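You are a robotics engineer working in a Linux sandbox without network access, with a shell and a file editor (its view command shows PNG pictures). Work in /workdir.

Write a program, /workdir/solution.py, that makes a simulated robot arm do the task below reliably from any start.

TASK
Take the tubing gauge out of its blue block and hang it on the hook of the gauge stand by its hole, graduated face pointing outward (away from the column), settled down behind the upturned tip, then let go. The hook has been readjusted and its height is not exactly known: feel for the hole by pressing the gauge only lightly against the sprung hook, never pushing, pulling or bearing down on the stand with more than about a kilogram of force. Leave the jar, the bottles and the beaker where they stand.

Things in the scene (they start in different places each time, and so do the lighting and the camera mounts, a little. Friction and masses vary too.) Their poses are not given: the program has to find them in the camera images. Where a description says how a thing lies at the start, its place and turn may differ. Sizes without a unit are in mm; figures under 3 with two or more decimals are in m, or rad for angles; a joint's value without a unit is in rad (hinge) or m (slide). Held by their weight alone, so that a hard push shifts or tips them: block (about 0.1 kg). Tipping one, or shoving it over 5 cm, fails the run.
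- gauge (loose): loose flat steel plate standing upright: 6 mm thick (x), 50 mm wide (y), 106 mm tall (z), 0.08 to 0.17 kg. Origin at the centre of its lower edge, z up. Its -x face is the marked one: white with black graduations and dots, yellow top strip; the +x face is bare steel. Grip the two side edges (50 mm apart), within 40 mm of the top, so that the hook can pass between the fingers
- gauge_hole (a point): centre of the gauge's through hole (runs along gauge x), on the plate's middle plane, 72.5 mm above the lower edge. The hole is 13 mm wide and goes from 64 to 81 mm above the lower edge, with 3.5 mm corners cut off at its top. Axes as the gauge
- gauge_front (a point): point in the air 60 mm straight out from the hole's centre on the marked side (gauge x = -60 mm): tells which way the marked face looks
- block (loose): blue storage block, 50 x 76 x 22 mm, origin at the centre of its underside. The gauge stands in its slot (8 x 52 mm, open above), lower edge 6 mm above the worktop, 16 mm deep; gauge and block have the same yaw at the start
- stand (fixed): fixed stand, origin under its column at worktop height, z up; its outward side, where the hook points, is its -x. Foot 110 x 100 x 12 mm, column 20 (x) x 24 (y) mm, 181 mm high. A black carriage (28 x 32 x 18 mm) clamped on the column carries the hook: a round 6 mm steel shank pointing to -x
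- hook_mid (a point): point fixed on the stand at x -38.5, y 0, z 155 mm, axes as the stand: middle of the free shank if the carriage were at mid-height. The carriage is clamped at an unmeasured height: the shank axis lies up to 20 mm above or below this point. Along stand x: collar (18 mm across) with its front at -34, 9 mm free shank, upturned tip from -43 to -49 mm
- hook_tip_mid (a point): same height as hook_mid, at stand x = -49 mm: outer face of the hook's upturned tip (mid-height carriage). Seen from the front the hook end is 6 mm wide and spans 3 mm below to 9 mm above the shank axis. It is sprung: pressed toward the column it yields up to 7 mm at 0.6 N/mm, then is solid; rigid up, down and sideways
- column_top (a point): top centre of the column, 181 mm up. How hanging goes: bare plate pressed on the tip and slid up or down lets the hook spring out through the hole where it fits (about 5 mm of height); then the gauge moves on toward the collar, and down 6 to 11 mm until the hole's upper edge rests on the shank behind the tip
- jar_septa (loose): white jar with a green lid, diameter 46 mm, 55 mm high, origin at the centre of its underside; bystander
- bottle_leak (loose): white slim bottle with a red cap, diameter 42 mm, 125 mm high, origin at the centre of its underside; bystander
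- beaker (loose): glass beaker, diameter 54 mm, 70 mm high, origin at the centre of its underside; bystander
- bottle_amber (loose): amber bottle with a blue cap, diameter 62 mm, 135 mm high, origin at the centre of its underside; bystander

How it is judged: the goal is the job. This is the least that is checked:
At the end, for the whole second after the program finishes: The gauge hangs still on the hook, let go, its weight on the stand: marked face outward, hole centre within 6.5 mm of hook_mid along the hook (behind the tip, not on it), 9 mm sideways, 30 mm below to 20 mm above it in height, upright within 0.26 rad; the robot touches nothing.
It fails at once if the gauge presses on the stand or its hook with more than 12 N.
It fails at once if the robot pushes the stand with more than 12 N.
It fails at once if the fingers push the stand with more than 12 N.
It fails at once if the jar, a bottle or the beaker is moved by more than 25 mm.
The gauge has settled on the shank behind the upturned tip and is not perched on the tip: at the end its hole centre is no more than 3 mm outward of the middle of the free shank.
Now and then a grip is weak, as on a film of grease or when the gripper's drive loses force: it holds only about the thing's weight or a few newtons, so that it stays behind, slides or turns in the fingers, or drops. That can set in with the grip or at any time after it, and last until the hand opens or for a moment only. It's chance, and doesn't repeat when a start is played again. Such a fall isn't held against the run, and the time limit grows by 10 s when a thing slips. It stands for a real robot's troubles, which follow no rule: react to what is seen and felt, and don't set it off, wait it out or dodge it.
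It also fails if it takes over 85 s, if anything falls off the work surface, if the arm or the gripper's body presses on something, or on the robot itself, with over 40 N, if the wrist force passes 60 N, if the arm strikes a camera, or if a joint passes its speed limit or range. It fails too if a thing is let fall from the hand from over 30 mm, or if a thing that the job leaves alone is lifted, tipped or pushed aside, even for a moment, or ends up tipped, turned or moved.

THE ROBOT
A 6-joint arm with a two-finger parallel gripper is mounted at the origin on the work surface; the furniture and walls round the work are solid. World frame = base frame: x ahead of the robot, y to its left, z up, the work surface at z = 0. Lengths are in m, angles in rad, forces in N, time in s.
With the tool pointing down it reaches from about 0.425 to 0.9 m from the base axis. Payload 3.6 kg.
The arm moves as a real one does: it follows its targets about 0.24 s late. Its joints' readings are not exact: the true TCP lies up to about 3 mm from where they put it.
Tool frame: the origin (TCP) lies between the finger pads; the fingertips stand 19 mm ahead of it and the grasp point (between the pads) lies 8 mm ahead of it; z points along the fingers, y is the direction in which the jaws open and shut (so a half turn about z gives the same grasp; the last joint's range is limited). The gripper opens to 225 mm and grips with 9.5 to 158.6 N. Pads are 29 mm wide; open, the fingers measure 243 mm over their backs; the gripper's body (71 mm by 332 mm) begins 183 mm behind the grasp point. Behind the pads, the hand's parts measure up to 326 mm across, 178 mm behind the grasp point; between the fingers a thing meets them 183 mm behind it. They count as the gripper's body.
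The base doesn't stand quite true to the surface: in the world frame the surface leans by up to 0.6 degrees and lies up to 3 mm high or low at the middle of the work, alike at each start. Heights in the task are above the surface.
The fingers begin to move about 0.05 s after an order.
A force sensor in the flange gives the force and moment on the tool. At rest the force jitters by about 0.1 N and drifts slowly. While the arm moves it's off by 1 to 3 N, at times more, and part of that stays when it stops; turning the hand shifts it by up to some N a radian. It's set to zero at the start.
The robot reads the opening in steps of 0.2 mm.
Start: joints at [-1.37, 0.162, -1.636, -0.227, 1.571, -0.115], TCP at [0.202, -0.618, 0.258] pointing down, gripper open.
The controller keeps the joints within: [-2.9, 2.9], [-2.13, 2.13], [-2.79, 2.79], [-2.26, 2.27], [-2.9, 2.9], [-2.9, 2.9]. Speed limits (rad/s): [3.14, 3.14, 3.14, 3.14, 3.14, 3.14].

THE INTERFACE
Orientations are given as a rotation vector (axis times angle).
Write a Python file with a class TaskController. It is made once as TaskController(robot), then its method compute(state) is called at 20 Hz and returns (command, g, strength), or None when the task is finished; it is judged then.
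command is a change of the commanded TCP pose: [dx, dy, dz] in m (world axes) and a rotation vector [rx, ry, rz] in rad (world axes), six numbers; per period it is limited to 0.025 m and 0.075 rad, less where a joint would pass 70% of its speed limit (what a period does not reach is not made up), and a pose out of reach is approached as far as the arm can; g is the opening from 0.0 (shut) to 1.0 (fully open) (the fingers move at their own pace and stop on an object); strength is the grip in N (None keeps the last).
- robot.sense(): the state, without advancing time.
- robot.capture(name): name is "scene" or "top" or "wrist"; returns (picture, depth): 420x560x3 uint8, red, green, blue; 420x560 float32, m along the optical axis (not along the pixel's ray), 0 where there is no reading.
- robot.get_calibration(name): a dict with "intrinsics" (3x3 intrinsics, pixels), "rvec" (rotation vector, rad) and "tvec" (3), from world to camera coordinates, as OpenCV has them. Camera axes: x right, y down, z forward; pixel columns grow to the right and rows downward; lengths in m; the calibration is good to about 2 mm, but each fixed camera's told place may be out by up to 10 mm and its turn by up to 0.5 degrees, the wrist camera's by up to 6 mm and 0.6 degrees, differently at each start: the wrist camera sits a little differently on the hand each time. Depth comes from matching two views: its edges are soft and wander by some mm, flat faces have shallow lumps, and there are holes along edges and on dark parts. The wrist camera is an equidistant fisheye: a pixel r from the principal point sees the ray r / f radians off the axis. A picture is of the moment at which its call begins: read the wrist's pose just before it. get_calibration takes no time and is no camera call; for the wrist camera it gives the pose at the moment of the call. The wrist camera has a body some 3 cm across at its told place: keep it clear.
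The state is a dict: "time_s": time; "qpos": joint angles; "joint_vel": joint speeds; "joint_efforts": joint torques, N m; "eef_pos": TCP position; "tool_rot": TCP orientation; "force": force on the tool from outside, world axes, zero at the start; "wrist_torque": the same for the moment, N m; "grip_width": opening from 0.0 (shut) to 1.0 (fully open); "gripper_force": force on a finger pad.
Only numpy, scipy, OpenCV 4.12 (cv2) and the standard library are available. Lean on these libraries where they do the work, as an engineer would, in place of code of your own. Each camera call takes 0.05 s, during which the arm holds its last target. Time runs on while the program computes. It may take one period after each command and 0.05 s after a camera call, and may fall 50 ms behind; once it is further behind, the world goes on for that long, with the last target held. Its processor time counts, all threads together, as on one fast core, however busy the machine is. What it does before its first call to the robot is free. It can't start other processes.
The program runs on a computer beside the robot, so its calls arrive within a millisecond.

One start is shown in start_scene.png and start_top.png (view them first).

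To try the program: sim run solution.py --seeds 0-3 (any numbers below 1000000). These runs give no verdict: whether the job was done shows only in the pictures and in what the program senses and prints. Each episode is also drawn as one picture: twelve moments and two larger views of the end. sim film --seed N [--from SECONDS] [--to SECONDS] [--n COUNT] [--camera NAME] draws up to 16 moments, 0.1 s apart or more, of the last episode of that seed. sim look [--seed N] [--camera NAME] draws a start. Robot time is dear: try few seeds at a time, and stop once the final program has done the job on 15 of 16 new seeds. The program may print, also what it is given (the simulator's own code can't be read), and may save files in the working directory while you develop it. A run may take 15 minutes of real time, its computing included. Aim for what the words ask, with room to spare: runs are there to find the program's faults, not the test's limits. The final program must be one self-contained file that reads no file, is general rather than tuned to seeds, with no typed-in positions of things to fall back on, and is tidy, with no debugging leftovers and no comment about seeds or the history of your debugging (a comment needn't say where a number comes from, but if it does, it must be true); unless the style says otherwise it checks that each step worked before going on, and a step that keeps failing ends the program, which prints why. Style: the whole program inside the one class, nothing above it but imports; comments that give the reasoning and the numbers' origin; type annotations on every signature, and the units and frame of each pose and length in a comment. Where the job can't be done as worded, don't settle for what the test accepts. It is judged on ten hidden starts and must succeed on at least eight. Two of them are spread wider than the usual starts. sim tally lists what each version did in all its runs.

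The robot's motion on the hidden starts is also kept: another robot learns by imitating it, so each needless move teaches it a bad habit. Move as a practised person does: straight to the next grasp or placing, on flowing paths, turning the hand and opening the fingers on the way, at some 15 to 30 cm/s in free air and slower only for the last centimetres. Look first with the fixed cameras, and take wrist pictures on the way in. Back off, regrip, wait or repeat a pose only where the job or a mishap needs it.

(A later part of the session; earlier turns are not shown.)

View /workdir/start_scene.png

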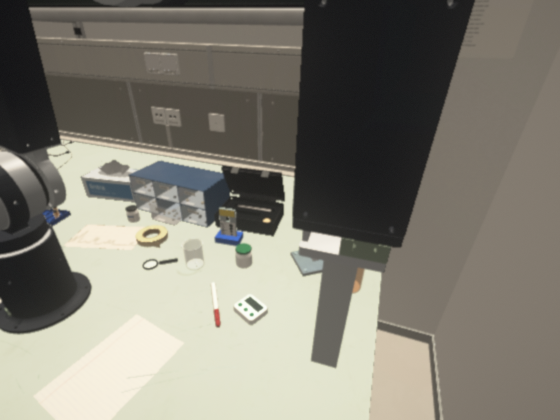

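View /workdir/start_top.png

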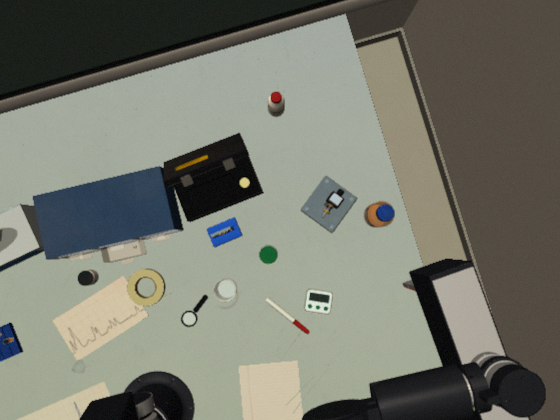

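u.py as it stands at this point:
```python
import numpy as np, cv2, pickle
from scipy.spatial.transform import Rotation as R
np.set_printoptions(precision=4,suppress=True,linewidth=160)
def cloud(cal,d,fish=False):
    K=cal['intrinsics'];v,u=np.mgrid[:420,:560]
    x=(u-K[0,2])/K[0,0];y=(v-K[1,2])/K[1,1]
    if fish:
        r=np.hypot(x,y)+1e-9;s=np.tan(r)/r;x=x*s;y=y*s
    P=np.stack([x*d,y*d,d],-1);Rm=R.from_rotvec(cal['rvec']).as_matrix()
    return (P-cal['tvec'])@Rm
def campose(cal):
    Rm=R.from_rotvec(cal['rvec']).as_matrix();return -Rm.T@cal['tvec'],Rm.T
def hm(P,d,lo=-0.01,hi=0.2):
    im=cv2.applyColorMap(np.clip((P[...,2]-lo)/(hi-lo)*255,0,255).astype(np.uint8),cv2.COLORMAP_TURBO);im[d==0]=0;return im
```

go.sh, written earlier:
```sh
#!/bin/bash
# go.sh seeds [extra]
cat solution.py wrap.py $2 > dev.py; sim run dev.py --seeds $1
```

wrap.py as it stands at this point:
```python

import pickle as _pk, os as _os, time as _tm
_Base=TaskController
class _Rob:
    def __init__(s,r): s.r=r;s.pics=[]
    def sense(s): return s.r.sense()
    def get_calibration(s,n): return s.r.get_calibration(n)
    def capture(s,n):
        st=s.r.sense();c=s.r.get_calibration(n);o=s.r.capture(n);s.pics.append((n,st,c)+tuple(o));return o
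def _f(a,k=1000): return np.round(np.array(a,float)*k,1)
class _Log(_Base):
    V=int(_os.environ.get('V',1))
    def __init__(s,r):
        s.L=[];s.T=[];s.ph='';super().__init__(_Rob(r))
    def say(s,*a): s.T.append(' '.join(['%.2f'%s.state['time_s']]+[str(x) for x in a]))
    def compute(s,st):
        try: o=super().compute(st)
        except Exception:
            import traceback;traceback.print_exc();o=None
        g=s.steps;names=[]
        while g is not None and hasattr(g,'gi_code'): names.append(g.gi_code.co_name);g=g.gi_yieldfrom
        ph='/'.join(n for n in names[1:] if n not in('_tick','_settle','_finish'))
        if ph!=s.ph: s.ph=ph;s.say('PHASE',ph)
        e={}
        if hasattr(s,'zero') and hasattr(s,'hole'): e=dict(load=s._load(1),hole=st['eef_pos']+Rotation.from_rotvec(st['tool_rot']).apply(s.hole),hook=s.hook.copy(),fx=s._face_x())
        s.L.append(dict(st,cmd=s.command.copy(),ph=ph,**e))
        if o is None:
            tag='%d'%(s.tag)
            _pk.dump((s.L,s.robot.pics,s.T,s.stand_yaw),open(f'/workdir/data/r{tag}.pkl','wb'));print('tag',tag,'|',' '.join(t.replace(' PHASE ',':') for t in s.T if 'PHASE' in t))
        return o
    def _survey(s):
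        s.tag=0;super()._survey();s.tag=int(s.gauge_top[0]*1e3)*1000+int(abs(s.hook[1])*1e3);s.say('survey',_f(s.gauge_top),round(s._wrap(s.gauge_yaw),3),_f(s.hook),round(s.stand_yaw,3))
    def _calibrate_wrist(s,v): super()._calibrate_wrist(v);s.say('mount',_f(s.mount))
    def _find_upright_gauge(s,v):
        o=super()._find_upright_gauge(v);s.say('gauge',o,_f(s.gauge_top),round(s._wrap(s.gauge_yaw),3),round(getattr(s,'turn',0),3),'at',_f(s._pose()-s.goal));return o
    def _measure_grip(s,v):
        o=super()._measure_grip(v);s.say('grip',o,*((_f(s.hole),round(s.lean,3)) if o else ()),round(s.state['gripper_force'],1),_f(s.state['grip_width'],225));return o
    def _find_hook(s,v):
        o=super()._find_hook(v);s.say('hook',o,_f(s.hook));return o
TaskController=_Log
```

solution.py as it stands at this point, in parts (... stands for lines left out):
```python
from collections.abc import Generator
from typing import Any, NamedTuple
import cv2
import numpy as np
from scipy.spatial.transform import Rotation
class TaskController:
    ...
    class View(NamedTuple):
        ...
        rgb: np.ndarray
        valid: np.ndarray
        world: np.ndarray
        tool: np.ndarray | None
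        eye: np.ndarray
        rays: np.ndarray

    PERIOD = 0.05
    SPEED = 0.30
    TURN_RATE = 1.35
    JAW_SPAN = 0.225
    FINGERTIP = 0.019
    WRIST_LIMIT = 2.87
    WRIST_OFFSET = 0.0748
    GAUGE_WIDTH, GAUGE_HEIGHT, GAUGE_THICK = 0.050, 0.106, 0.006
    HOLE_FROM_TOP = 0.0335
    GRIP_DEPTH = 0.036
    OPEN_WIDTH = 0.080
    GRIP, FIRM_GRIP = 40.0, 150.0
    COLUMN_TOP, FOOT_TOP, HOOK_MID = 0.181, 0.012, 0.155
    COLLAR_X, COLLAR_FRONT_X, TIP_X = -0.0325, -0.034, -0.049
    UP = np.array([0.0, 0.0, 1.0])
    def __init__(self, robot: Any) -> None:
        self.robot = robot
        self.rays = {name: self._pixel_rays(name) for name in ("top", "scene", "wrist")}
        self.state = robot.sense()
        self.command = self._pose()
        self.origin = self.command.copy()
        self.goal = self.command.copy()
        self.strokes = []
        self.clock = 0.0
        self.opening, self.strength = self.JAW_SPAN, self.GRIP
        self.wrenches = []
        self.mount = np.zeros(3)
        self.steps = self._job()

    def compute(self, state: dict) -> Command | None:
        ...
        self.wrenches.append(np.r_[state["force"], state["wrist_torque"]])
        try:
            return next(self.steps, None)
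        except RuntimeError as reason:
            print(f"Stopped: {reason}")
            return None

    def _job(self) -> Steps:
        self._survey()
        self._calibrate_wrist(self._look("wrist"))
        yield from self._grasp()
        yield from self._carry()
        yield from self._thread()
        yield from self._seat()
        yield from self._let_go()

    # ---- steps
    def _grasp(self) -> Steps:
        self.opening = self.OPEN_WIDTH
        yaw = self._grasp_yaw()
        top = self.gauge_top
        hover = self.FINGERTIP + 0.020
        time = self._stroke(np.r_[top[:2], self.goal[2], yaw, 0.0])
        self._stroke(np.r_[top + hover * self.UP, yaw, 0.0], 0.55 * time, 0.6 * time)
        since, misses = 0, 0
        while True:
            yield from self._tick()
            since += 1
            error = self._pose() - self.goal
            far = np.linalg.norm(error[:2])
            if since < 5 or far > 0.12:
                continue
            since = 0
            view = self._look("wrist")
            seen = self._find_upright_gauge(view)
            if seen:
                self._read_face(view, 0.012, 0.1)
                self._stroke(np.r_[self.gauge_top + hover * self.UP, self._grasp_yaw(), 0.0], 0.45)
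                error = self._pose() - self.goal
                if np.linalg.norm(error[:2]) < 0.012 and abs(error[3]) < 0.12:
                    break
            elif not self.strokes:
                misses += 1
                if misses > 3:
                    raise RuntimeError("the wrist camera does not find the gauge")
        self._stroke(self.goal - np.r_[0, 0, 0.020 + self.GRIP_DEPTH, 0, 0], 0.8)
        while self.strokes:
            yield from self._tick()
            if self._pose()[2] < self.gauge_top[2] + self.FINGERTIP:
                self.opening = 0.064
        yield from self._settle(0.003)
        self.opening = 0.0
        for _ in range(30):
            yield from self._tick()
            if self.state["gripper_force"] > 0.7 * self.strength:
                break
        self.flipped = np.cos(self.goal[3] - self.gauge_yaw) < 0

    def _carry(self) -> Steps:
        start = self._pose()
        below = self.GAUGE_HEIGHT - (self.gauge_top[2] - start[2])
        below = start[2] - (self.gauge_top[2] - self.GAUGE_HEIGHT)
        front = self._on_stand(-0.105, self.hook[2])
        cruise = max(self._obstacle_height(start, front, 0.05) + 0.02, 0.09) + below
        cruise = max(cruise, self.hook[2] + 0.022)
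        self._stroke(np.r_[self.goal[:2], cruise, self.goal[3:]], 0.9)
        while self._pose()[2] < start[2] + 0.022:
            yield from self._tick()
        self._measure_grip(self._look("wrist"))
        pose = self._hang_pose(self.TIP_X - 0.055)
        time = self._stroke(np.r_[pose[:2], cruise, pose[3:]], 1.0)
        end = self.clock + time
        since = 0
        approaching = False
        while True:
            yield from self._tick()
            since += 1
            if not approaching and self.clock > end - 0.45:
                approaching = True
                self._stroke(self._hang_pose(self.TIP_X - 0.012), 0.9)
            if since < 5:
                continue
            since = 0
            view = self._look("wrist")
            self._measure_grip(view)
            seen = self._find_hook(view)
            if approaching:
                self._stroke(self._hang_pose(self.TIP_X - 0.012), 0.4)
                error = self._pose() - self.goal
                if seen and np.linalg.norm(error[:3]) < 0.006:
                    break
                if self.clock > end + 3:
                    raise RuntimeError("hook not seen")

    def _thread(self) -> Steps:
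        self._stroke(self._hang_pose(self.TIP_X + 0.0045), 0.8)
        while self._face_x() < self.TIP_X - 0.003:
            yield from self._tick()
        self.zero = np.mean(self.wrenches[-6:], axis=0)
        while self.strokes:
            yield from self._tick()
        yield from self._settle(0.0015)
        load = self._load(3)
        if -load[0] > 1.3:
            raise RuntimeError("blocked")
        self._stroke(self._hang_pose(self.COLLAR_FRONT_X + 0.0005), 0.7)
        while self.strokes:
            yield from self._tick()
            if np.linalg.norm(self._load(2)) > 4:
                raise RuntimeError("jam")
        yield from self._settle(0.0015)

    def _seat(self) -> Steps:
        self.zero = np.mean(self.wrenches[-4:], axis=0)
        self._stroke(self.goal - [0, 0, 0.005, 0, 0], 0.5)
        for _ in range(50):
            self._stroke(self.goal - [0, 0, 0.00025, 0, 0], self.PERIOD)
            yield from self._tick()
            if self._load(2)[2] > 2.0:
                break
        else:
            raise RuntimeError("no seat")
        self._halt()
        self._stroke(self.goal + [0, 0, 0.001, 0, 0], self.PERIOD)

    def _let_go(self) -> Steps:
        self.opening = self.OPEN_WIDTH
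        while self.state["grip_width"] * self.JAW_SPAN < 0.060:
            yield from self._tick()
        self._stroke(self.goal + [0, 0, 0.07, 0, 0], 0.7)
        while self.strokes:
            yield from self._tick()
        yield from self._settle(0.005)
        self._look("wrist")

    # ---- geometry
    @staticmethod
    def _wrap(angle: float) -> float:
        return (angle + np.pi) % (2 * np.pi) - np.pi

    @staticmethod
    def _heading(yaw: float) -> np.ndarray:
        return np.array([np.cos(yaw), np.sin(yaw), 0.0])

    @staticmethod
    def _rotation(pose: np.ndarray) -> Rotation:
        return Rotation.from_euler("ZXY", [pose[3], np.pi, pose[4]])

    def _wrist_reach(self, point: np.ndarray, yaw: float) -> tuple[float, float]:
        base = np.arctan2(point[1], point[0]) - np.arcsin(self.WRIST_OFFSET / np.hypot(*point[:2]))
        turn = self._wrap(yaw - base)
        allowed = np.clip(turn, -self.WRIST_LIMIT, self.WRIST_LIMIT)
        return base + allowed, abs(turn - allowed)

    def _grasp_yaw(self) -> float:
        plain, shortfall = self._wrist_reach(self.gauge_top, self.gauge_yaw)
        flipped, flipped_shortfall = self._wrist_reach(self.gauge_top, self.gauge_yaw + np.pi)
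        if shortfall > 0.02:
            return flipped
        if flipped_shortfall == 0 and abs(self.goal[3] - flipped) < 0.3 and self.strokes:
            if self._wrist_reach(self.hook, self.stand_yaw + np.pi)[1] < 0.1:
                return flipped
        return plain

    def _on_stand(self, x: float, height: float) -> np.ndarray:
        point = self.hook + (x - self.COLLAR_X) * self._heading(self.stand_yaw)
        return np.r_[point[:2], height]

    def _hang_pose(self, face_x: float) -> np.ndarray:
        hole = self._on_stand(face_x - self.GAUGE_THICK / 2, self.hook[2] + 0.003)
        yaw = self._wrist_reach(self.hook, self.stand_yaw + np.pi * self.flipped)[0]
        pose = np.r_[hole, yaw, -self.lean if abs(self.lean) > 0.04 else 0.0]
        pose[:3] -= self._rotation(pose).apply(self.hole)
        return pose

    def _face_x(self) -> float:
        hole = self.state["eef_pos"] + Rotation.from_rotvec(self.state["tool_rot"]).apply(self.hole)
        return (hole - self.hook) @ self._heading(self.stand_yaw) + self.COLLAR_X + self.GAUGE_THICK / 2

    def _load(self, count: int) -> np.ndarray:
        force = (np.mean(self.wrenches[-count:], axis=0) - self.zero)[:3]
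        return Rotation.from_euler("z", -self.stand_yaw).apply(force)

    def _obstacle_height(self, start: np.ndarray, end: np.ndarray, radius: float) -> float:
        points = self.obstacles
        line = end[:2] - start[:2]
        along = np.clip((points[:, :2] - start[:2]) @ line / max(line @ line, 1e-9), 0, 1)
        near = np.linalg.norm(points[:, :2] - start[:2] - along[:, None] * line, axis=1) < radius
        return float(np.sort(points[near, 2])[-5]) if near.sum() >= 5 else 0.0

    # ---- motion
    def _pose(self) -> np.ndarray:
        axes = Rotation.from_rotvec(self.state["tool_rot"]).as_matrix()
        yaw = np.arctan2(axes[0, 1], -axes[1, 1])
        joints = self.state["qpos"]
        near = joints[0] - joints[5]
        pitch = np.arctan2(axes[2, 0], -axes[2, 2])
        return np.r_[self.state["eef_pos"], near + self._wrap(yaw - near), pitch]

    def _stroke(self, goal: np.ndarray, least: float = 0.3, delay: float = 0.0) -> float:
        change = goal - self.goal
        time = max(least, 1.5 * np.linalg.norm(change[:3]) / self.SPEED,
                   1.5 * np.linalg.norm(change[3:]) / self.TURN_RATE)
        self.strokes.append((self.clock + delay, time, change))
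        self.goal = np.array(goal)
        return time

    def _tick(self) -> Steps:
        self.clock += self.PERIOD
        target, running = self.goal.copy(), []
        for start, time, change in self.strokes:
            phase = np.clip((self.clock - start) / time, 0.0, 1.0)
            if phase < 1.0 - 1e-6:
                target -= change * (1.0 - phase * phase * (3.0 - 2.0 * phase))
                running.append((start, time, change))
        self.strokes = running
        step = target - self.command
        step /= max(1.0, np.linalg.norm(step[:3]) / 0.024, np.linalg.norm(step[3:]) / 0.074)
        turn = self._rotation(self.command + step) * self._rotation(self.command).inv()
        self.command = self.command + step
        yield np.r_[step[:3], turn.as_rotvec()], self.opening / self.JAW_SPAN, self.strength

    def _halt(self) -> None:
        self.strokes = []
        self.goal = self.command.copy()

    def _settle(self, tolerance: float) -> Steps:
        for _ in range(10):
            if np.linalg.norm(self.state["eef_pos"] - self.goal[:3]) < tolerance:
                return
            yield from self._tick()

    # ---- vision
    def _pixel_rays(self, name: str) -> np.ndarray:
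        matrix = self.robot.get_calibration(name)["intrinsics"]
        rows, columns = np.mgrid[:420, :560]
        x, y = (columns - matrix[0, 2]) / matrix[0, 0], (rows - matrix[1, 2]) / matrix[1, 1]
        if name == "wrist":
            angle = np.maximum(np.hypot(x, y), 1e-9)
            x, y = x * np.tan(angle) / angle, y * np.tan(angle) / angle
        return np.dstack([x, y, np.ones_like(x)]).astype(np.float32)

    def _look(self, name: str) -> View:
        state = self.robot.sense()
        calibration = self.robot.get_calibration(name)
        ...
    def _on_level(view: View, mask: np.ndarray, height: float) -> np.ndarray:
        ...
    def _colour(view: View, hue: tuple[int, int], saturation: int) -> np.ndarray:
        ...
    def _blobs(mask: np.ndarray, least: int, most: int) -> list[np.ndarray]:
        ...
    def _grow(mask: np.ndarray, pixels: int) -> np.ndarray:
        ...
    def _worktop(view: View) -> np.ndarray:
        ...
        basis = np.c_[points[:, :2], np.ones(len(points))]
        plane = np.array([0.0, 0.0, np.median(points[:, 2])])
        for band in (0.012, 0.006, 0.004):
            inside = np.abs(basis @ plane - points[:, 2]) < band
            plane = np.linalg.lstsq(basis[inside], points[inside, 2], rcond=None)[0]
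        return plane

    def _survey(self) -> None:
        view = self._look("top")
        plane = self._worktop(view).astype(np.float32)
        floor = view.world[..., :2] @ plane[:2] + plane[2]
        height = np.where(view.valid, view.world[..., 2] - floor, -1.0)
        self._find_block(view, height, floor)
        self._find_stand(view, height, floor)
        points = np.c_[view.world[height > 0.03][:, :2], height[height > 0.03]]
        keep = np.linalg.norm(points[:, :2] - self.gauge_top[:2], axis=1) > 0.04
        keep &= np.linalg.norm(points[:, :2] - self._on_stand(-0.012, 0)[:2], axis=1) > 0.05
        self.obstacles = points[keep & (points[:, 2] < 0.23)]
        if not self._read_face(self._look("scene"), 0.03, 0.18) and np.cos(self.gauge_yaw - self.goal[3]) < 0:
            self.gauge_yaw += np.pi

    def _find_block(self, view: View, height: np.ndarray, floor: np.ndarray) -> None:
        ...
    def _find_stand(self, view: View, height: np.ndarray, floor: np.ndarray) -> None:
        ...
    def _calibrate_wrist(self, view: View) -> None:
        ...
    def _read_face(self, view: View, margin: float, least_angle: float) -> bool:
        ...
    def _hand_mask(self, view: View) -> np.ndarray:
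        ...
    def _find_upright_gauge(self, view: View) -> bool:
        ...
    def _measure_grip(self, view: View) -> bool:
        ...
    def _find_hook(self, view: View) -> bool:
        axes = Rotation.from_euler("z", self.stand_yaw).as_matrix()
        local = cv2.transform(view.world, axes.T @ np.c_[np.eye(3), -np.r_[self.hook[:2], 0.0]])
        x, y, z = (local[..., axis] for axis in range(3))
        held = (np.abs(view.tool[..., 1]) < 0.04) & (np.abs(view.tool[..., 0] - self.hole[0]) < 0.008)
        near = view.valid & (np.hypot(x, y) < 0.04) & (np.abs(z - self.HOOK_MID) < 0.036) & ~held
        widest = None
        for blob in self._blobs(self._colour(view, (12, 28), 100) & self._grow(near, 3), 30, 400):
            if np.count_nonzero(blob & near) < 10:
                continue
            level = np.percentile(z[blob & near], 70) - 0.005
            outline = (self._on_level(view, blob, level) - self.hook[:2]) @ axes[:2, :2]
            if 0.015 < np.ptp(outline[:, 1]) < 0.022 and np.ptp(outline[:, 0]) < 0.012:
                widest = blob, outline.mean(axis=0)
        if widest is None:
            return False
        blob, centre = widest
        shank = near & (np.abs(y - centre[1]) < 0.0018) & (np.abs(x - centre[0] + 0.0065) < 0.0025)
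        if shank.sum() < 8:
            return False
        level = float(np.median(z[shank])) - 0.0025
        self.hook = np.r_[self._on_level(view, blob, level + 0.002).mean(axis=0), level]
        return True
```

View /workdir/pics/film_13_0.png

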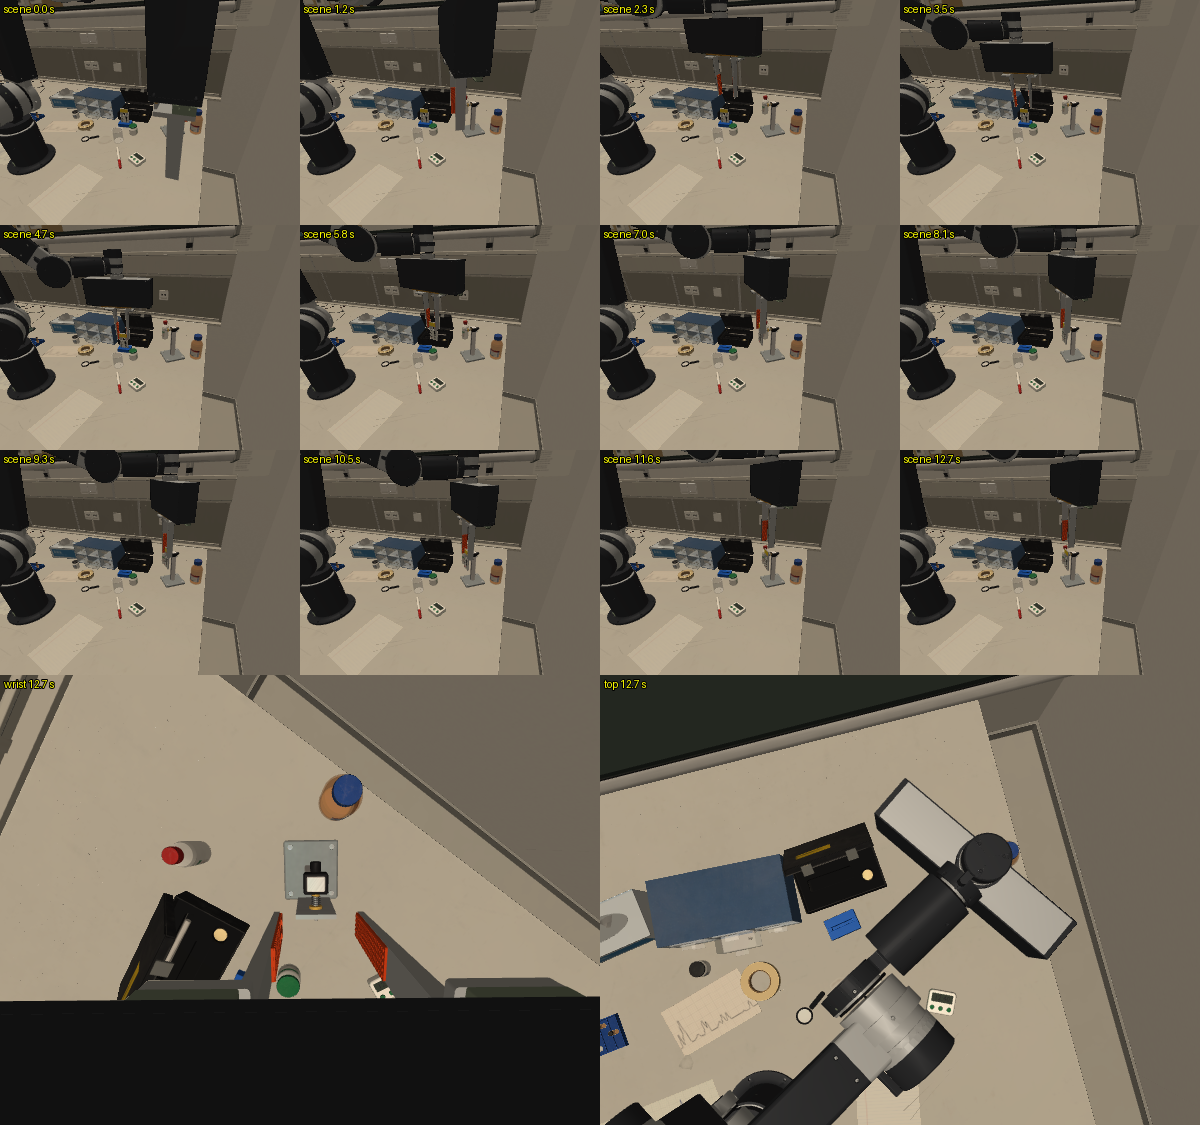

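```bash
cd /workdir; cat >> u.py <<'E'
def ik(p):
    x,y,z,yaw,pitch=p;r=np.hypot(x,y);q1=np.arctan2(y,x)-np.arcsin(.07479/r);r=np.sqrt(r*r-.07479**2)-.2408;z=z+.3688-.2802
    a,b=.4294,.3446;D=np.hypot(r,z);e=np.arccos((D*D-a*a-b*b)/(2*a*b));q2=np.arctan2(r,z)-np.arctan2(b*np.sin(e),a+b*np.cos(e))
    return np.array([q1,q2,-e,np.pi/2-q2-e,np.pi/2,q1-yaw])
E
cat > j.py <<'E'
from u import *
import sys
L,pics,T,yaw=pickle.load(open(f'data/r{sys.argv[1]}.pkl','rb'))
for a,b in zip(sys.argv[2::2],sys.argv[3::2]):
    q0=None
    for l in L:
        if float(a)<=l['time_s']<=float(b):
            if q0 is None:q0=l['qpos']
            print('%.2f'%l['time_s'],'cmd',((ik(l['cmd'])-q0)*1000)[:4].round(1),'q',((l['qpos']-q0)*1000)[:4].round(1),'tau',l['joint_efforts'][:4].round(1))
    print()
E
python3 j.py 415338 8.4 10.6 3.9 4.9
```

```text
8.40 cmd [ 7.9  9.9  8.4 -0.2] q [0. 0. 0. 0.] tau [ 13.5 -13.6  55.5 -15.7]
8.45 cmd [ 9.4 11.8 10.5 -0.1] q [ 1.   1.3  1.4 -0. ] tau [ 13.5 -13.7  55.5 -15.3]
8.50 cmd [10.8 13.6 12.4  0.1] q [ 2.3  2.8  2.9 -0. ] tau [ 13.5 -13.8  55.5 -15. ]
8.55 cmd [12.  15.1 14.   0.2] q [3.6 4.4 4.7 0. ] tau [ 13.4 -14.   55.5 -14.6]
8.60 cmd [13.  16.3 15.2  0.3] q [4.9 6.2 6.5 0. ] tau [ 13.4 -14.2  55.5 -14.1]
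8.65 cmd [13.6 17.  16.1  0.3] q [ 6.3  7.9  8.3 -0. ] tau [ 13.3 -14.4  55.4 -13.6]
8.70 cmd [13.8 17.3 16.4  0.3] q [ 7.7  9.6 10.1 -0. ] tau [ 13.2 -14.6  55.4 -13. ]
8.75 cmd [13.8 17.3 16.4  0.3] q [ 8.9 11.1 11.8 -0. ] tau [ 13.1 -14.9  55.3 -12.5]
8.80 cmd [13.8 17.3 16.4  0.3] q [10.  12.5 13.2 -0. ] tau [ 13.1 -15.1  55.2 -12. ]
8.85 cmd [13.8 17.3 16.4  0.3] q [10.9 13.5 14.4 -0. ] tau [ 13.  -15.2  55.2 -11.4]
8.90 cmd [13.8 17.8 15.6 -0.9] q [11.5 14.3 15.2  0. ] tau [ 13.1 -15.2  55.2 -10.9]
8.95 cmd [13.8 18.7 14.4 -3. ] q [12.  15.  15.8  0. ] tau [ 13.2 -15.2  55.3 -10.4]
9.00 cmd [13.8 19.7 12.8 -5.6] q [12.3 15.4 16.2  0. ] tau [ 13.3 -14.9  55.1 -10.3]
9.05 cmd [13.8 21.  11.  -8.7] q [12.5 15.8 16.4  0. ] tau [ 13.4 -14.6  54.7 -10.8]
9.10 cmd [ 13.8  22.3   9.1 -11.9] q [12.6 16.3 16.4  0. ] tau [ 13.4 -14.6  52.5 -12.3]
9.15 cmd [ 13.8  23.7   7.3 -15.2] q [12.7 17.  16.4  0. ] tau [ 13.4 -14.7  48.9 -14.9]
9.20 cmd [ 13.8  25.    5.5 -18.2] q [12.8 17.7 16.4  0. ] tau [ 13.4 -14.7  43.9 -18.7]
9.25 cmd [ 13.8  26.1   3.9 -20.9] q [12.9 18.7 16.3 -1. ] tau [ 13.3 -15.4  37.5 -19.5]
9.30 cmd [ 13.8  27.    2.7 -22.9] q [12.9 19.8 16.3 -3.9] tau [ 13.5 -15.2  30.  -19. ]
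9.35 cmd [ 13.8  27.5   2.  -24.2] q [12.9 20.9 16.3 -7.2] tau [ 13.7 -15.2  21.4 -19. ]
9.40 cmd [ 13.8  27.8   1.5 -25. ] q [ 12.9  21.9  15.5 -10.6] tau [ 13.7 -14.3  20.8 -18.2]
9.45 cmd [ 13.8  28.2   1.1 -25.9] q [ 12.9  23.   13.4 -13.6] tau [ 13.8 -15.   21.8 -18.6]
9.50 cmd [ 13.8  28.5   0.6 -26.7] q [ 12.9  23.9  11.1 -15.9] tau [ 13.9 -15.6  22.4 -18.8]
9.55 cmd [ 13.8  28.9   0.1 -27.5] q [ 12.9  24.8   8.9 -18. ] tau [ 14.  -15.7  22.5 -18.8]
9.60 cmd [ 13.8  29.2  -0.4 -28.3] q [ 12.9  25.5   7.1 -19.8] tau [ 14.  -15.7  22.4 -18.7]
9.65 cmd [ 13.8  29.6  -0.8 -29.1] q [ 12.9  26.1   5.6 -21.4] tau [ 14.1 -15.6  22.3 -18.7]
9.70 cmd [ 13.8  29.9  -1.3 -30. ] q [ 12.9  26.6   4.4 -22.8] tau [ 14.2 -15.5  22.2 -18.6]
9.75 cmd [ 13.8  30.3  -1.8 -30.8] q [ 12.9  27.    3.3 -24. ] tau [ 14.3 -15.4  22.1 -18.6]
9.80 cmd [ 13.8  30.6  -2.2 -31.6] q [ 12.9  27.4   2.5 -25.1] tau [ 14.4 -15.4  22.1 -18.6]
9.85 cmd [ 13.8  31.   -2.7 -32.4] q [ 12.9  27.8   1.7 -26.1] tau [ 14.5 -15.2  21.9 -18.5]
9.90 cmd [ 13.8  29.6  -0.8 -29.1] q [ 12.9  28.1   1.2 -27.3] tau [ 14.5 -13.9  20.7 -18. ]
9.95 cmd [ 13.8  29.6  -0.8 -29.1] q [ 12.9  28.4   0.7 -28.4] tau [ 14.6 -13.2  20.3 -17.6]
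10.00 cmd [ 13.8  29.6  -0.8 -29.1] q [ 12.9  28.6   0.3 -29. ] tau [ 14.7 -14.7  21.  -17.7]
10.05 cmd [ 13.8  29.6  -0.8 -29.1] q [ 12.9  28.7  -0.  -29. ] tau [ 14.8 -15.   21.4 -17.5]
10.10 cmd [ 13.8  28.2   1.1 -25.8] q [ 12.9  28.8  -0.1 -29. ] tau [ 14.9 -15.1  21.2 -17.1]
10.15 cmd [ 13.8  24.2   6.5 -16.4] q [ 12.9  28.8  -0.1 -29. ] tau [ 14.9 -15.8  21.5 -16.7]
10.20 cmd [13.8 18.3 14.9 -2.1] q [ 12.9  28.8  -0.1 -29. ] tau [ 15.  -19.4  23.4 -15.1]
10.25 cmd [13.8 10.9 25.9 16.2] q [ 12.9  28.8  -0.1 -29. ] tau [ 15.1 -30.3  29.8 -10.5]
10.30 cmd [13.8  2.7 38.8 37.3] q [ 12.9  28.7  -0.1 -28.8] tau [ 15.2 -51.2  42.9  -2.5]
10.35 cmd [13.8 -5.8 53.2 60.3] q [ 12.9  28.7   0.2 -23.9] tau [ 15.3 -77.3  57.8  -3. ]
10.40 cmd [ 13.8 -14.3  68.6  84.1] q [ 12.9  26.5   3.9 -12.6] tau [ 15.4 -78.3  60.9  -5. ]
10.45 cmd [ 13.8 -22.3  84.2 107.8] q [12.9 21.8 11.6  1. ] tau [ 15.4 -75.9  59.5  -4.2]
10.50 cmd [ 13.8 -29.5  99.5 130.3] q [12.9 15.2 22.3 16.5] tau [ 15.5 -71.5  56.8  -3.5]
10.55 cmd [ 13.8 -35.8 113.7 150.7] q [12.9  8.1 34.1 33.8] tau [ 15.5 -70.4  56.5  -3. ]
10.60 cmd [ 13.8 -40.9 126.1 168.2] q [12.9  0.8 46.6 52.8] tau [ 15.5 -70.   57.1  -3.2]

3.90 cmd [ -2.1  24.6 -18.7 -42.5] q [0. 0. 0. 0.] tau [-12.9  -3.8  18.  -18.4]
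3.95 cmd [ -2.1  24.6 -18.7 -42.5] q [ -0.2   6.4  -5.2 -11.6] tau [-12.8  -4.3  17.9 -18.2]
4.00 cmd [ -2.1  24.6 -18.7 -42.5] q [ -0.5  11.3  -9.1 -20.3] tau [-12.8  -4.1  17.7 -18.1]
4.05 cmd [ -2.1  24.6 -18.7 -42.5] q [ -0.8  14.8 -11.9 -26.7] tau [-12.8  -3.8  17.4 -18.1]
4.10 cmd [ -2.1  24.6 -18.7 -42.5] q [ -1.1  17.2 -13.9 -31.2] tau [-12.7  -3.5  17.2 -18. ]
4.15 cmd [ -2.1  24.6 -18.7 -42.5] q [ -1.4  18.9 -15.2 -34.4] tau [-12.8  -3.2  17.  -18. ]
4.20 cmd [ -2.1  24.6 -18.7 -42.5] q [ -1.6  20.1 -16.1 -36.6] tau [-12.8  -3.   16.9 -18. ]
4.25 cmd [ -2.1  24.6 -18.7 -42.5] q [ -1.8  20.9 -16.8 -38. ] tau [-12.8  -2.9  16.8 -18. ]
4.30 cmd [ -2.1  22.6 -17.2 -39. ] q [ -2.   21.4 -17.2 -39.1] tau [-11.2  -2.4  16.9 -17.9]
4.35 cmd [ -2.1  16.9 -13.  -29.1] q [ -2.   21.8 -17.3 -39.9] tau [-13.8  -1.9  16.  -17.5]
4.40 cmd [ -2.1   8.1  -6.3 -13.6] q [ -2.   21.8 -17.4 -40.1] tau [-14.1  -3.8  16.5 -17. ]
4.45 cmd [-2.1 -3.1  2.6  6.4] q [ -2.   21.8 -17.4 -40.1] tau [-14.3 -18.1  20.9 -13. ]
4.50 cmd [ -2.1 -16.   13.3  30.2] q [ -2.   21.8 -17.4 -40.1] tau [-14.5 -47.2  30.6  -3.7]
4.55 cmd [ -2.1 -30.1  25.8  56.7] q [ -2.   20.6 -17.3 -37.4] tau [-14.6 -55.2  43.8   0.7]
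4.60 cmd [ -2.1 -44.7  39.5  85. ] q [ -2.   16.6 -15.7 -27.3] tau [-14.7 -62.4  52.6  -2.8]
4.65 cmd [ -2.1 -59.4  54.2 114.4] q [ -2.    9.7 -11.1 -11.3] tau [-14.9 -63.9  56.1  -4.8]
4.70 cmd [ -2.1 -73.6  69.6 144. ] q [-2.   0.4 -3.3  6.6] tau [-14.9 -60.5  53.6  -3.9]
4.75 cmd [ -2.1 -87.   85.3 173.1] q [ -2.  -10.4   6.3  26.3] tau [-14.9 -59.3  53.3  -3.3]
4.80 cmd [ -2.1 -99.4 100.8 201. ] q [ -2.  -22.2  17.2  48.7] tau [-14.9 -58.5  53.8  -3.3]
4.85 cmd [  -2.1 -110.5  115.8  227.1] q [ -2.  -34.8  29.3  73.1] tau [-14.9 -57.6  54.4  -3.3]
4.90 cmd [  -4.  -120.   129.9  250.7] q [ -2.  -47.6  42.4  98.9] tau [-14.9 -56.7  54.8  -3.4]
```

```bash
cd /workdir; python3 - <<'E'
s=open('solution.py').read()
a=s.index("    def _job(self)");b=s.index("    # ---- geometry")
new='''    def _job(self) -> Steps:
        self._survey()
        self._calibrate_wrist(self._look("wrist"))
        for attempt in range(4):
            try:
                if attempt and (yield from self._regroup()):
                    return
                yield from self._reach()
                yield from self._grasp()
                yield from self._lift()
                yield from self._hang()
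                yield from self._let_go()
                return
            except self.Mishap as mishap:
                print(f"Mishap: {mishap}")
                self.holding = False
        raise RuntimeError("four attempts failed")

    # ---- steps
    def _reach(self) -> Steps:
        self.opening = self.OPEN_WIDTH
        hover = (self.FINGERTIP + 0.020) * self.UP
        target = np.r_[self.gauge_top + hover, self._grasp_yaw(), 0.0]
        time = self._stroke(np.r_[target[:2], self.goal[2], target[3:]])
        self._stroke(target, 0.55 * time, 0.6 * time)
        misses = 0
        while misses < 4:
            yield from self._ticks(4)
            if np.linalg.norm((self._pose() - self.goal)[:2]) > 0.2:
                continue
            view = self._look("wrist")
            seen = self._find_upright_gauge(view)
            self._read_face(view, 0.015, 0.12)
            misses += not self.strokes
            target = np.r_[self.gauge_top + hover, self._grasp_yaw(), 0.0]
            if np.abs(target - self.goal).max() > 1e-4:
                self._stroke(target, 0.45)
            error = self._pose() - self.goal
            if seen and np.linalg.norm(error[:2]) < 0.015 and abs(error[3]) < 0.15:
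                return
        raise self.Mishap("the wrist camera does not find the gauge standing")

    def _grasp(self) -> Steps:
        self._stroke(self.goal - np.r_[0, 0, 0.020 + self.GRIP_DEPTH, 0, 0], 0.7)
        self.strength = self.GRIP
        while self.strokes:
            yield from self._tick()
            if self._pose()[2] < self.gauge_top[2] + self.FINGERTIP:
                self.opening = 0.064
        yield from self._settle(0.005)
        self.flipped = bool(np.cos(self.goal[3] - self.gauge_yaw) < 0)
        self.hole = np.array([0.0, 0.0, self.FINGERTIP - self.GRIP_DEPTH + self.HOLE_FROM_TOP])
        self.lean = 0.0
        yield from self._close()

    def _close(self) -> Steps:
        self.opening = 0.0
        for _ in range(20):
            yield from self._tick()
            if self._width() < self.GAUGE_WIDTH + 0.001:
                break
        if abs(self._width() - self.GAUGE_WIDTH) > 0.004:
            raise self.Mishap("the fingers did not close on the gauge's side edges")
        self.holding = True

    def _lift(self) -> Steps:
        start = self._hole_in_world()
        front = self._on_stand(self.TIP_X - 0.058, 0.0)
        self.cruise = max(self._obstacle_height(start, front, 0.05) + 0.02, 0.085) + self.HOLE_FROM_FOOT
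        rise = self.cruise - start[2]
        self._stroke(self.goal + [0, 0, 0.009, 0, 0], 0.45)
        self._stroke(self.goal + [0, 0, rise - 0.009, 0, 0], 0.8, 0.35)
        height = self._pose()[2]
        for checkpoint in (0.007, 0.024):
            for _ in range(40):
                yield from self._tick()
                if self._pose()[2] > height + checkpoint:
                    break
            slid = self._check_grip(self._look("wrist"))
            if slid and self._hole_in_world()[2] < start[2] + 0.014:
                raise self.Mishap("the gauge slips and stays in its block")

    def _hang(self) -> Steps:
        yield from self._carry()
        for _ in range(3):
            yield from self._line_up()
            if (yield from self._thread()) and (yield from self._seat()):
                return
            print("The hook did not take the gauge; backing off to look again")
            self._halt()
            self._stroke(np.r_[self.goal[:2], self._hang_pose(self.TIP_X)[2], self.goal[3:]], 0.6)
            yield from self._finish()
            self._stroke(self.goal - np.r_[0.03 * self._heading(self.stand_yaw), 0, 0], 1.2)
            yield from self._finish()
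        raise RuntimeError("the hook does not go through the hole")

    def _carry(self) -> Steps:
        front_x, floor = self.TIP_X - 0.055, self.cruise
        target = self._hang_pose(front_x, floor)
        change = target - self.goal
        inward = self._heading(self.stand_yaw)
        outward = min(change[:3] @ inward, 0.0) * inward
        time = max(self._duration(change), 1.0)
        self._stroke(self.goal + np.r_[outward, 0, 0], 0.7 * time)
        self._stroke(target, time)
        end = self.clock + time
        while self.clock < end - 0.6:
            yield from self._ticks(4)
            view = self._look("wrist")
            self._check_grip(view)
            self._find_hook(view)
            if self.clock > end - 0.85:
                floor = self._obstacle_height(self._hole_in_world(), target, 0.05) + 0.03 + self.HOLE_FROM_FOOT
                floor = min(floor, self.cruise)
            self._stroke(self._hang_pose(front_x, floor), 0.6)
        while self.clock < end - 0.45:
            yield from self._tick()

    def _line_up(self) -> Steps:
        stand_off = self.TIP_X - 0.010
        end = self.clock + self._stroke(self._hang_pose(stand_off), 0.85)
        while self.clock < end + 3.0:
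            yield from self._ticks(3)
            view = self._look("wrist")
            slid = self._check_grip(view)
            seen = self._find_hook(view)
            self._stroke(self._hang_pose(stand_off), 0.3)
            error = self._to_stand((self._pose() - self.goal)[:3])
            if seen and not slid and self.clock > end - 0.15 and np.hypot(*error[1:]) < 0.004:
                return
        raise RuntimeError("the wrist camera does not find the hook")

    def _thread(self) -> Steps:
        inward = np.r_[self._heading(self.stand_yaw), 0.0, 0.0]
        zeroed, searched = False, False
        for _ in range(160):
            gap = self.TIP_X - self._face_x()
            left = (self._hang_pose(self.COLLAR_FRONT_X + 0.0003) - self.goal) @ inward
            self._creep(inward * min(left, self.PERIOD * (0.014 if gap > -0.005 else 0.018)))
            yield from self._tick()
            if not zeroed:
                self.zero = np.mean(self.wrenches[-4:], axis=0)
                zeroed = self.TIP_X - self._face_x() < 0.003
                continue
            press = self._press()
            if np.abs(self._load(2)).max() > 4.0:
                return False
            if self._face_x() > self.COLLAR_FRONT_X - 0.003:
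                if left < 1e-4:
                    return True
            elif press > 0.9:
                if searched or not (yield from self._feel_for_hole(press)):
                    return False
                searched = True
        return False

    def _feel_for_hole(self, press: float) -> Steps:
        self._halt()
        touch_x = self._face_x() - press / self.HOOK_SPRING
        self._creep(self._hang_pose(touch_x + 0.0035) - self.goal)
        yield from self._ticks(3)
        before = self.hole[2]
        self._check_grip(self._look("wrist"))
        sunk = self.hole[2] - before
        for offset in (sunk + 0.008, sunk - 0.008):
            end = self.hook[2] + 0.003 + offset - sunk
            way = np.sign(end - self._hole_in_world()[2])
            for _ in range(120):
                if (end - self._hole_in_world()[2]) * way < 0:
                    break
                self._creep(np.array([0.0, 0.0, way * 0.006 * self.PERIOD, 0.0, 0.0]))
                yield from self._tick()
                expected = self.HOOK_SPRING * (self._face_x() - touch_x)
                if np.abs(self._load(2)).max() > 6.0:
                    return False
                if expected > 0.8 and self._press() < 0.3 * expected:
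                    self.hook[2] = self._hole_in_world()[2] + way * 0.002 - 0.003
                    self._creep(np.array([0, 0, self._hang_pose(touch_x)[2] - self.goal[2], 0, 0]))
                    return True
        return False

    def _seat(self) -> Steps:
        rest = self.hook[2] - 0.0055
        level = np.mean(self.wrenches[-6:], axis=0)[2]
        self.zero[2] = level
        for _ in range(100):
            above = self._hole_in_world()[2] - rest
            if above < -0.004:
                break
            self._creep(np.array([0.0, 0.0, -self.PERIOD * (0.008 if above > 0.004 else 0.004), 0.0, 0.0]))
            yield from self._tick()
            load = self._load(2)
            if load[2] > 2.0 or np.abs(load[:2]).max() > 6.0:
                self._creep(np.array([0.0, 0.0, 0.001, 0.0, 0.0]))
                return load[2] > 2.0 and above < 0.003
        self._check_grip(self._look("wrist"))
        return abs(self._hole_in_world()[2] - rest) < 0.002

    def _let_go(self) -> Steps:
        self.holding = False
        self.opening = self.OPEN_WIDTH
        yield from self._ticks(2)
        self._stroke(self.goal + [0, 0, 0.065, 0, 0], 0.7)
        yield from self._finish()
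        yield from self._settle(0.008)
        if not self._hangs(self._look("wrist")):
            raise self.Mishap("the gauge does not hang behind the tip")

    def _hangs(self, view: View) -> bool:
        expected = self._on_stand(-0.0385, self.hook[2] + 0.028)
        self.gauge_top, self.gauge_yaw = expected, self.stand_yaw
        if not self._find_upright_gauge(view):
            return False
        error = self._to_stand(self.gauge_top - expected)
        return bool(-0.0035 < error[0] < 0.006 and abs(error[1]) < 0.007 and abs(error[2]) < 0.004)

    def _regroup(self) -> Steps:
        self._halt()
        self.opening = self.OPEN_WIDTH
        self._stroke(np.r_[self.goal[:2], self.gauge_top[2] + self.FINGERTIP + 0.02, self.goal[3:]], 0.4)
        yield from self._finish()
        return False

    def _check_grip(self, view: View) -> bool:
        hole, lean = self.hole, self.lean
        if not self._measure_grip(view):
            return False
        slid = np.linalg.norm(self.hole - hole) > 0.003 or abs(self.lean - lean) > 0.07
        if slid:
            self.strength = self.FIRM_GRIP
        return bool(slid)

'''
s=s[:a]+new+s[b:]
a=s.index("    def _hang_pose");b=s.index("    def _obstacle_height")
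s=s[:a]+'''    def _to_stand(self, vector: np.ndarray) -> np.ndarray:
        return Rotation.from_euler("z", -self.stand_yaw).apply(vector)

    def _hang_pose(self, face_x: float, floor: float = 0.0) -> np.ndarray:
        hole = self._on_stand(face_x - self.GAUGE_THICK / 2, max(self.hook[2] + 0.0025, floor))
        yaw = self._wrist_reach(self.hook, self.stand_yaw + np.pi * self.flipped)[0]
        pose = np.r_[hole, yaw, -self.lean if abs(self.lean) > 0.05 else 0.0]
        pose[:3] -= self._rotation(pose).apply(self.hole)
        return pose

    def _hole_in_world(self) -> np.ndarray:
        return self.state["eef_pos"] + Rotation.from_rotvec(self.state["tool_rot"]).apply(self.hole)

    def _face_x(self) -> float:
        return self._to_stand(self._hole_in_world() - self.hook)[0] + self.COLLAR_X + self.GAUGE_THICK / 2

    def _width(self) -> float:
        return self.state["grip_width"] * self.JAW_SPAN

    def _load(self, count: int) -> np.ndarray:
        return self._to_stand((np.mean(self.wrenches[-count:], axis=0) - self.zero)[:3])

    def _press(self) -> float:
        moment = self._to_stand((np.mean(self.wrenches[-2:], axis=0) - self.zero)[3:])
        return moment[1] / (self.LEVER * np.cos(self.goal[4]))

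'''+s[b:]
a=s.index("    def _stroke(");b=s.index("    def _tick(")
s=s[:a]+'''    def _duration(self, change: np.ndarray) -> float:
        return 1.5 * max(np.linalg.norm(change[:3]) / self.SPEED, np.linalg.norm(change[3:]) / self.TURN_RATE)

    def _stroke(self, goal: np.ndarray, least: float = 0.3, delay: float = 0.0) -> float:
        change = goal - self.goal
        time = max(least, self._duration(change))
        self.strokes.append((self.clock + delay, time, change))
        self.goal = np.array(goal)
        return time

    def _creep(self, change: np.ndarray) -> None:
        self.goal = self.goal + change

    def _ticks(self, count: int) -> Steps:
        for _ in range(count):
            yield from self._tick()

    def _finish(self) -> Steps:
        while self.strokes:
            yield from self._tick()

'''+s[b:]
s=s.replace('''self.JAW_SPAN, self.strength

''','''self.JAW_SPAN, self.strength
        if self.holding and self._width() < self.GAUGE_WIDTH - 0.006:
            raise self.Mishap("the gauge has left the fingers")

''')
s=s.replace("    PERIOD = 0.05\n","    class Mishap(Exception):\n        pass\n\n    PERIOD = 0.05\n    LEVER = 0.30\n    HOOK_SPRING = 600.0\n    HOLE_FROM_FOOT = 0.0725\n")
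s=s.replace("        self.mount = np.zeros(3)\n","        self.mount = np.zeros(3)\n        self.holding = False\n")
s=s.replace('''        self.hook = np.r_[self._on_level(view, blob, level + 0.002).mean(axis=0), level]
''','''        if abs(level - self.hook[2]) < 0.002:
            level = (level + self.hook[2]) / 2
        self.hook = np.r_[self._on_level(view, blob, level + 0.002).mean(axis=0), level]
''')
open('solution.py','w').write(s)
w=open('wrap.py').read()
w=w.replace("('_tick','_settle','_finish')","('_tick','_ticks','_settle','_finish','_hang')")
w=w.replace("TaskController=_Log","""    def _hangs(s,v):
        o=super()._hangs(v);s.hung=(o,_f(s._to_stand(s.gauge_top-s._on_stand(-.0385,s.hook[2]+.028))),round(s._wrap(s.gauge_yaw-s.stand_yaw),2));print('HANGS',*s.hung);return o
TaskController=_Log""")
w=w.replace("        return o\n    def _survey","""            s.summary()
        return o
    def summary(s):
        def rows(p): return [l for l in s.L if l['ph'].startswith(p)]
        o='flip %s '%getattr(s,'flipped',None)
        r=rows('_lift')
        if r:
            r=[l for l in r if l['eef_pos'][2]<r[0]['eef_pos'][2]+.016];o+='lift dev %.1f F %.1f; '%(max(np.linalg.norm((l['eef_pos']-r[0]['eef_pos'])[:2]) for l in r)*1e3,max(np.linalg.norm(l['force']-s.L[s.L.index(r[0]) if 0 else [id(x) for x in s.L].index(id(r[0]))-2]['force']) for l in r))
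        for p in('_thread','_seat'):
            r=[l for l in rows(p) if 'hole' in l and l['fx']>-.050]
            if r:
                h=np.array([s._to_stand(l['hole']-l['hook']) for l in r])*1e3
                o+='%s y %.1f..%.1f z %.1f..%.1f xmax %.1f F %.1f; '%(p,h[:,1].min(),h[:,1].max(),h[:,2].min(),h[:,2].max(),h[:,0].max()-32.5,max(np.linalg.norm(l['load']) for l in r))
        r=[l for l in rows('_let_go')[:4] if 'load' in l]
        if r: o+='rel F %.1f y %.1f'%(max(np.linalg.norm(l['load']) for l in r),s._to_stand(r[1]['hole']-r[1]['hook'])[1]*1e3)
        print(o)
    def _survey""")
open('wrap.py','w').write(w)
E
./go.sh 2-7
```

```text
seed 2: ran (18.17 s, 0.07 s of it while the program computed)
  peaks (forces smoothed over 0.04 s; joint_speed as a share of its limit): {'wrist_N': 13.85, 'joint_speed': 0.42}
  printed:
    HANGS False [0. 0. 0.] 0.0
    Mishap: the gauge does not hang behind the tip
    Mishap: the wrist camera does not find the gauge standing
    Mishap: the wrist camera does not find the gauge standing
    Mishap: the wrist camera does not find the gauge standing
    Stopped: four attempts failed
    tag 439459 | 0.00:_reach 2.75:_grasp 3.75:_grasp/_close 3.95:_lift 4.80:_carry 6.70:_line_up 7.65:_thread 9.45:_seat 10.85:_let_go 11.80:_regroup 12.25:_reach 13.45:_regroup 13.90:_reach 15.10:_regroup 15.55:_reach 16.75:
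    flip False lift dev 4.4 F 14.1; _thread y -0.5..-0.2 z 3.0..3.0 xmax -40.5 F 1.1; _seat y -0.7..0.0 z -5.1..3.0 xmax -34.3 F 2.2; rel F 3.9 y -0.3
seed 3: stopped at 63.65 s: the program stopped with an error, or used up its computing time (63.65 s)
  peaks (forces smoothed over 0.04 s; joint_speed as a share of its limit): {'wrist_N': 13.89, 'joint_speed': 0.39}
  printed:
    Traceback (most recent call last):
      File "/workdir/dev.py", line 671, in compute
        _pk.dump((s.L,s.robot.pics,s.T,s.stand_yaw),open(f'/workdir/data/r{tag}.pkl','wb'));print('tag',tag,'|',' '.join(t.replace(' PHASE ',':') for t in s.T if 'PHASE' in t))
        ~~~~~~~~^^^^^^^^^^^^^^^^^^^^^^^^^^^^^^^^^^^^^^^^^^^^^^^^^^^^^^^^^^^^^^^^^^^^^^^^^^^
    OSError: [Errno 27] File too large
    HANGS False [0. 0. 0.] 0.0
    Mishap: the gauge does not hang behind the tip
    Mishap: the wrist camera does not find the gauge standing
    Mishap: the wrist camera does not find the gauge standing
    Mishap: the wrist camera does not find the gauge standing
    Stopped: four attempts failed
seed 4: ran (16.91 s, 0.06 s of it while the program computed)
  peaks (forces smoothed over 0.04 s; joint_speed as a share of its limit): {'wrist_N': 14.48, 'joint_speed': 0.34}
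  printed:
    HANGS False [0. 0. 0.] 0.0
    Mishap: the gauge does not hang behind the tip
    Mishap: the wrist camera does not find the gauge standing
    Mishap: the wrist camera does not find the gauge standing
    Mishap: the wrist camera does not find the gauge standing
    Stopped: four attempts failed
    tag 414399 | 0.00:_reach 2.55:_grasp 3.60:_grasp/_close 3.80:_lift 4.65:_carry 5.40:_line_up 6.40:_thread 8.20:_seat 9.60:_let_go 10.55:_regroup 11.00:_reach 12.20:_regroup 12.65:_reach 13.85:_regroup 14.30:_reach 15.50:
    flip False lift dev 4.5 F 15.8; _thread y -1.7..-0.3 z 3.0..3.0 xmax -40.5 F 1.7; _seat y -0.5..-0.1 z -5.2..3.0 xmax -34.3 F 2.8; rel F 3.8 y -0.3
seed 5: stopped at 64.10 s: the program stopped with an error, or used up its computing time (64.1 s)
  peaks (forces smoothed over 0.04 s; joint_speed as a share of its limit): {'wrist_N': 13.58, 'joint_speed': 0.37}
  printed:
    Traceback (most recent call last):
      File "/workdir/dev.py", line 671, in compute
        _pk.dump((s.L,s.robot.pics,s.T,s.stand_yaw),open(f'/workdir/data/r{tag}.pkl','wb'));print('tag',tag,'|',' '.join(t.replace(' PHASE ',':') for t in s.T if 'PHASE' in t))
        ~~~~~~~~^^^^^^^^^^^^^^^^^^^^^^^^^^^^^^^^^^^^^^^^^^^^^^^^^^^^^^^^^^^^^^^^^^^^^^^^^^^
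    OSError: [Errno 27] File too large
    HANGS False [0. 0. 0.] 0.0
    Mishap: the gauge does not hang behind the tip
    Mishap: the wrist camera does not find the gauge standing
    Mishap: the wrist camera does not find the gauge standing
    Mishap: the wrist camera does not find the gauge standing
    Stopped: four attempts failed
seed 6: ran (12.6 s)
  peaks (forces smoothed over 0.04 s; joint_speed as a share of its limit): {'wrist_N': 12.69, 'joint_speed': 0.46}
  printed:
    HANGS True [ 0.6 -0.1  0.3] 0.0
    tag 447467 | 0.00:_reach 2.75:_grasp 3.75:_grasp/_close 3.95:_lift 4.80:_carry 6.15:_line_up 7.10:_thread 8.90:_seat 10.25:_let_go 11.25:
    flip False lift dev 4.3 F 15.6; _thread y -0.5..-0.2 z 3.0..3.0 xmax -40.5 F 1.2; _seat y -1.2..0.2 z -4.8..3.0 xmax -34.6 F 2.8; rel F 4.8 y -0.4
seed 7: stopped at 64.15 s: the program stopped with an error, or used up its computing time (64.15 s)
  peaks (forces smoothed over 0.04 s; joint_speed as a share of its limit): {'wrist_N': 13.24, 'joint_speed': 0.37}
  printed:
    Traceback (most recent call last):
      File "/workdir/dev.py", line 671, in compute
        _pk.dump((s.L,s.robot.pics,s.T,s.stand_yaw),open(f'/workdir/data/r{tag}.pkl','wb'));print('tag',tag,'|',' '.join(t.replace(' PHASE ',':') for t in s.T if 'PHASE' in t))
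        ~~~~~~~~^^^^^^^^^^^^^^^^^^^^^^^^^^^^^^^^^^^^^^^^^^^^^^^^^^^^^^^^^^^^^^^^^^^^^^^^^^^
    OSError: [Errno 27] File too large
    HANGS False [0. 0. 0.] 0.0
    Mishap: the gauge does not hang behind the tip
    Mishap: the wrist camera does not find the gauge standing
    Mishap: the wrist camera does not find the gauge standing
    Mishap: the wrist camera does not find the gauge standing
    Stopped: four attempts failed
seed 2 drawn, picture: /workdir/pics/film_19_2.png
seed 3 drawn, picture: /workdir/pics/film_19_3.png
seed 4 drawn, picture: /workdir/pics/film_19_4.png
seed 5 drawn, picture: /workdir/pics/film_19_5.png
seed 6 drawn, picture: /workdir/pics/film_19_6.png
seed 7 drawn, picture: /workdir/pics/film_19_7.png
6 run
```

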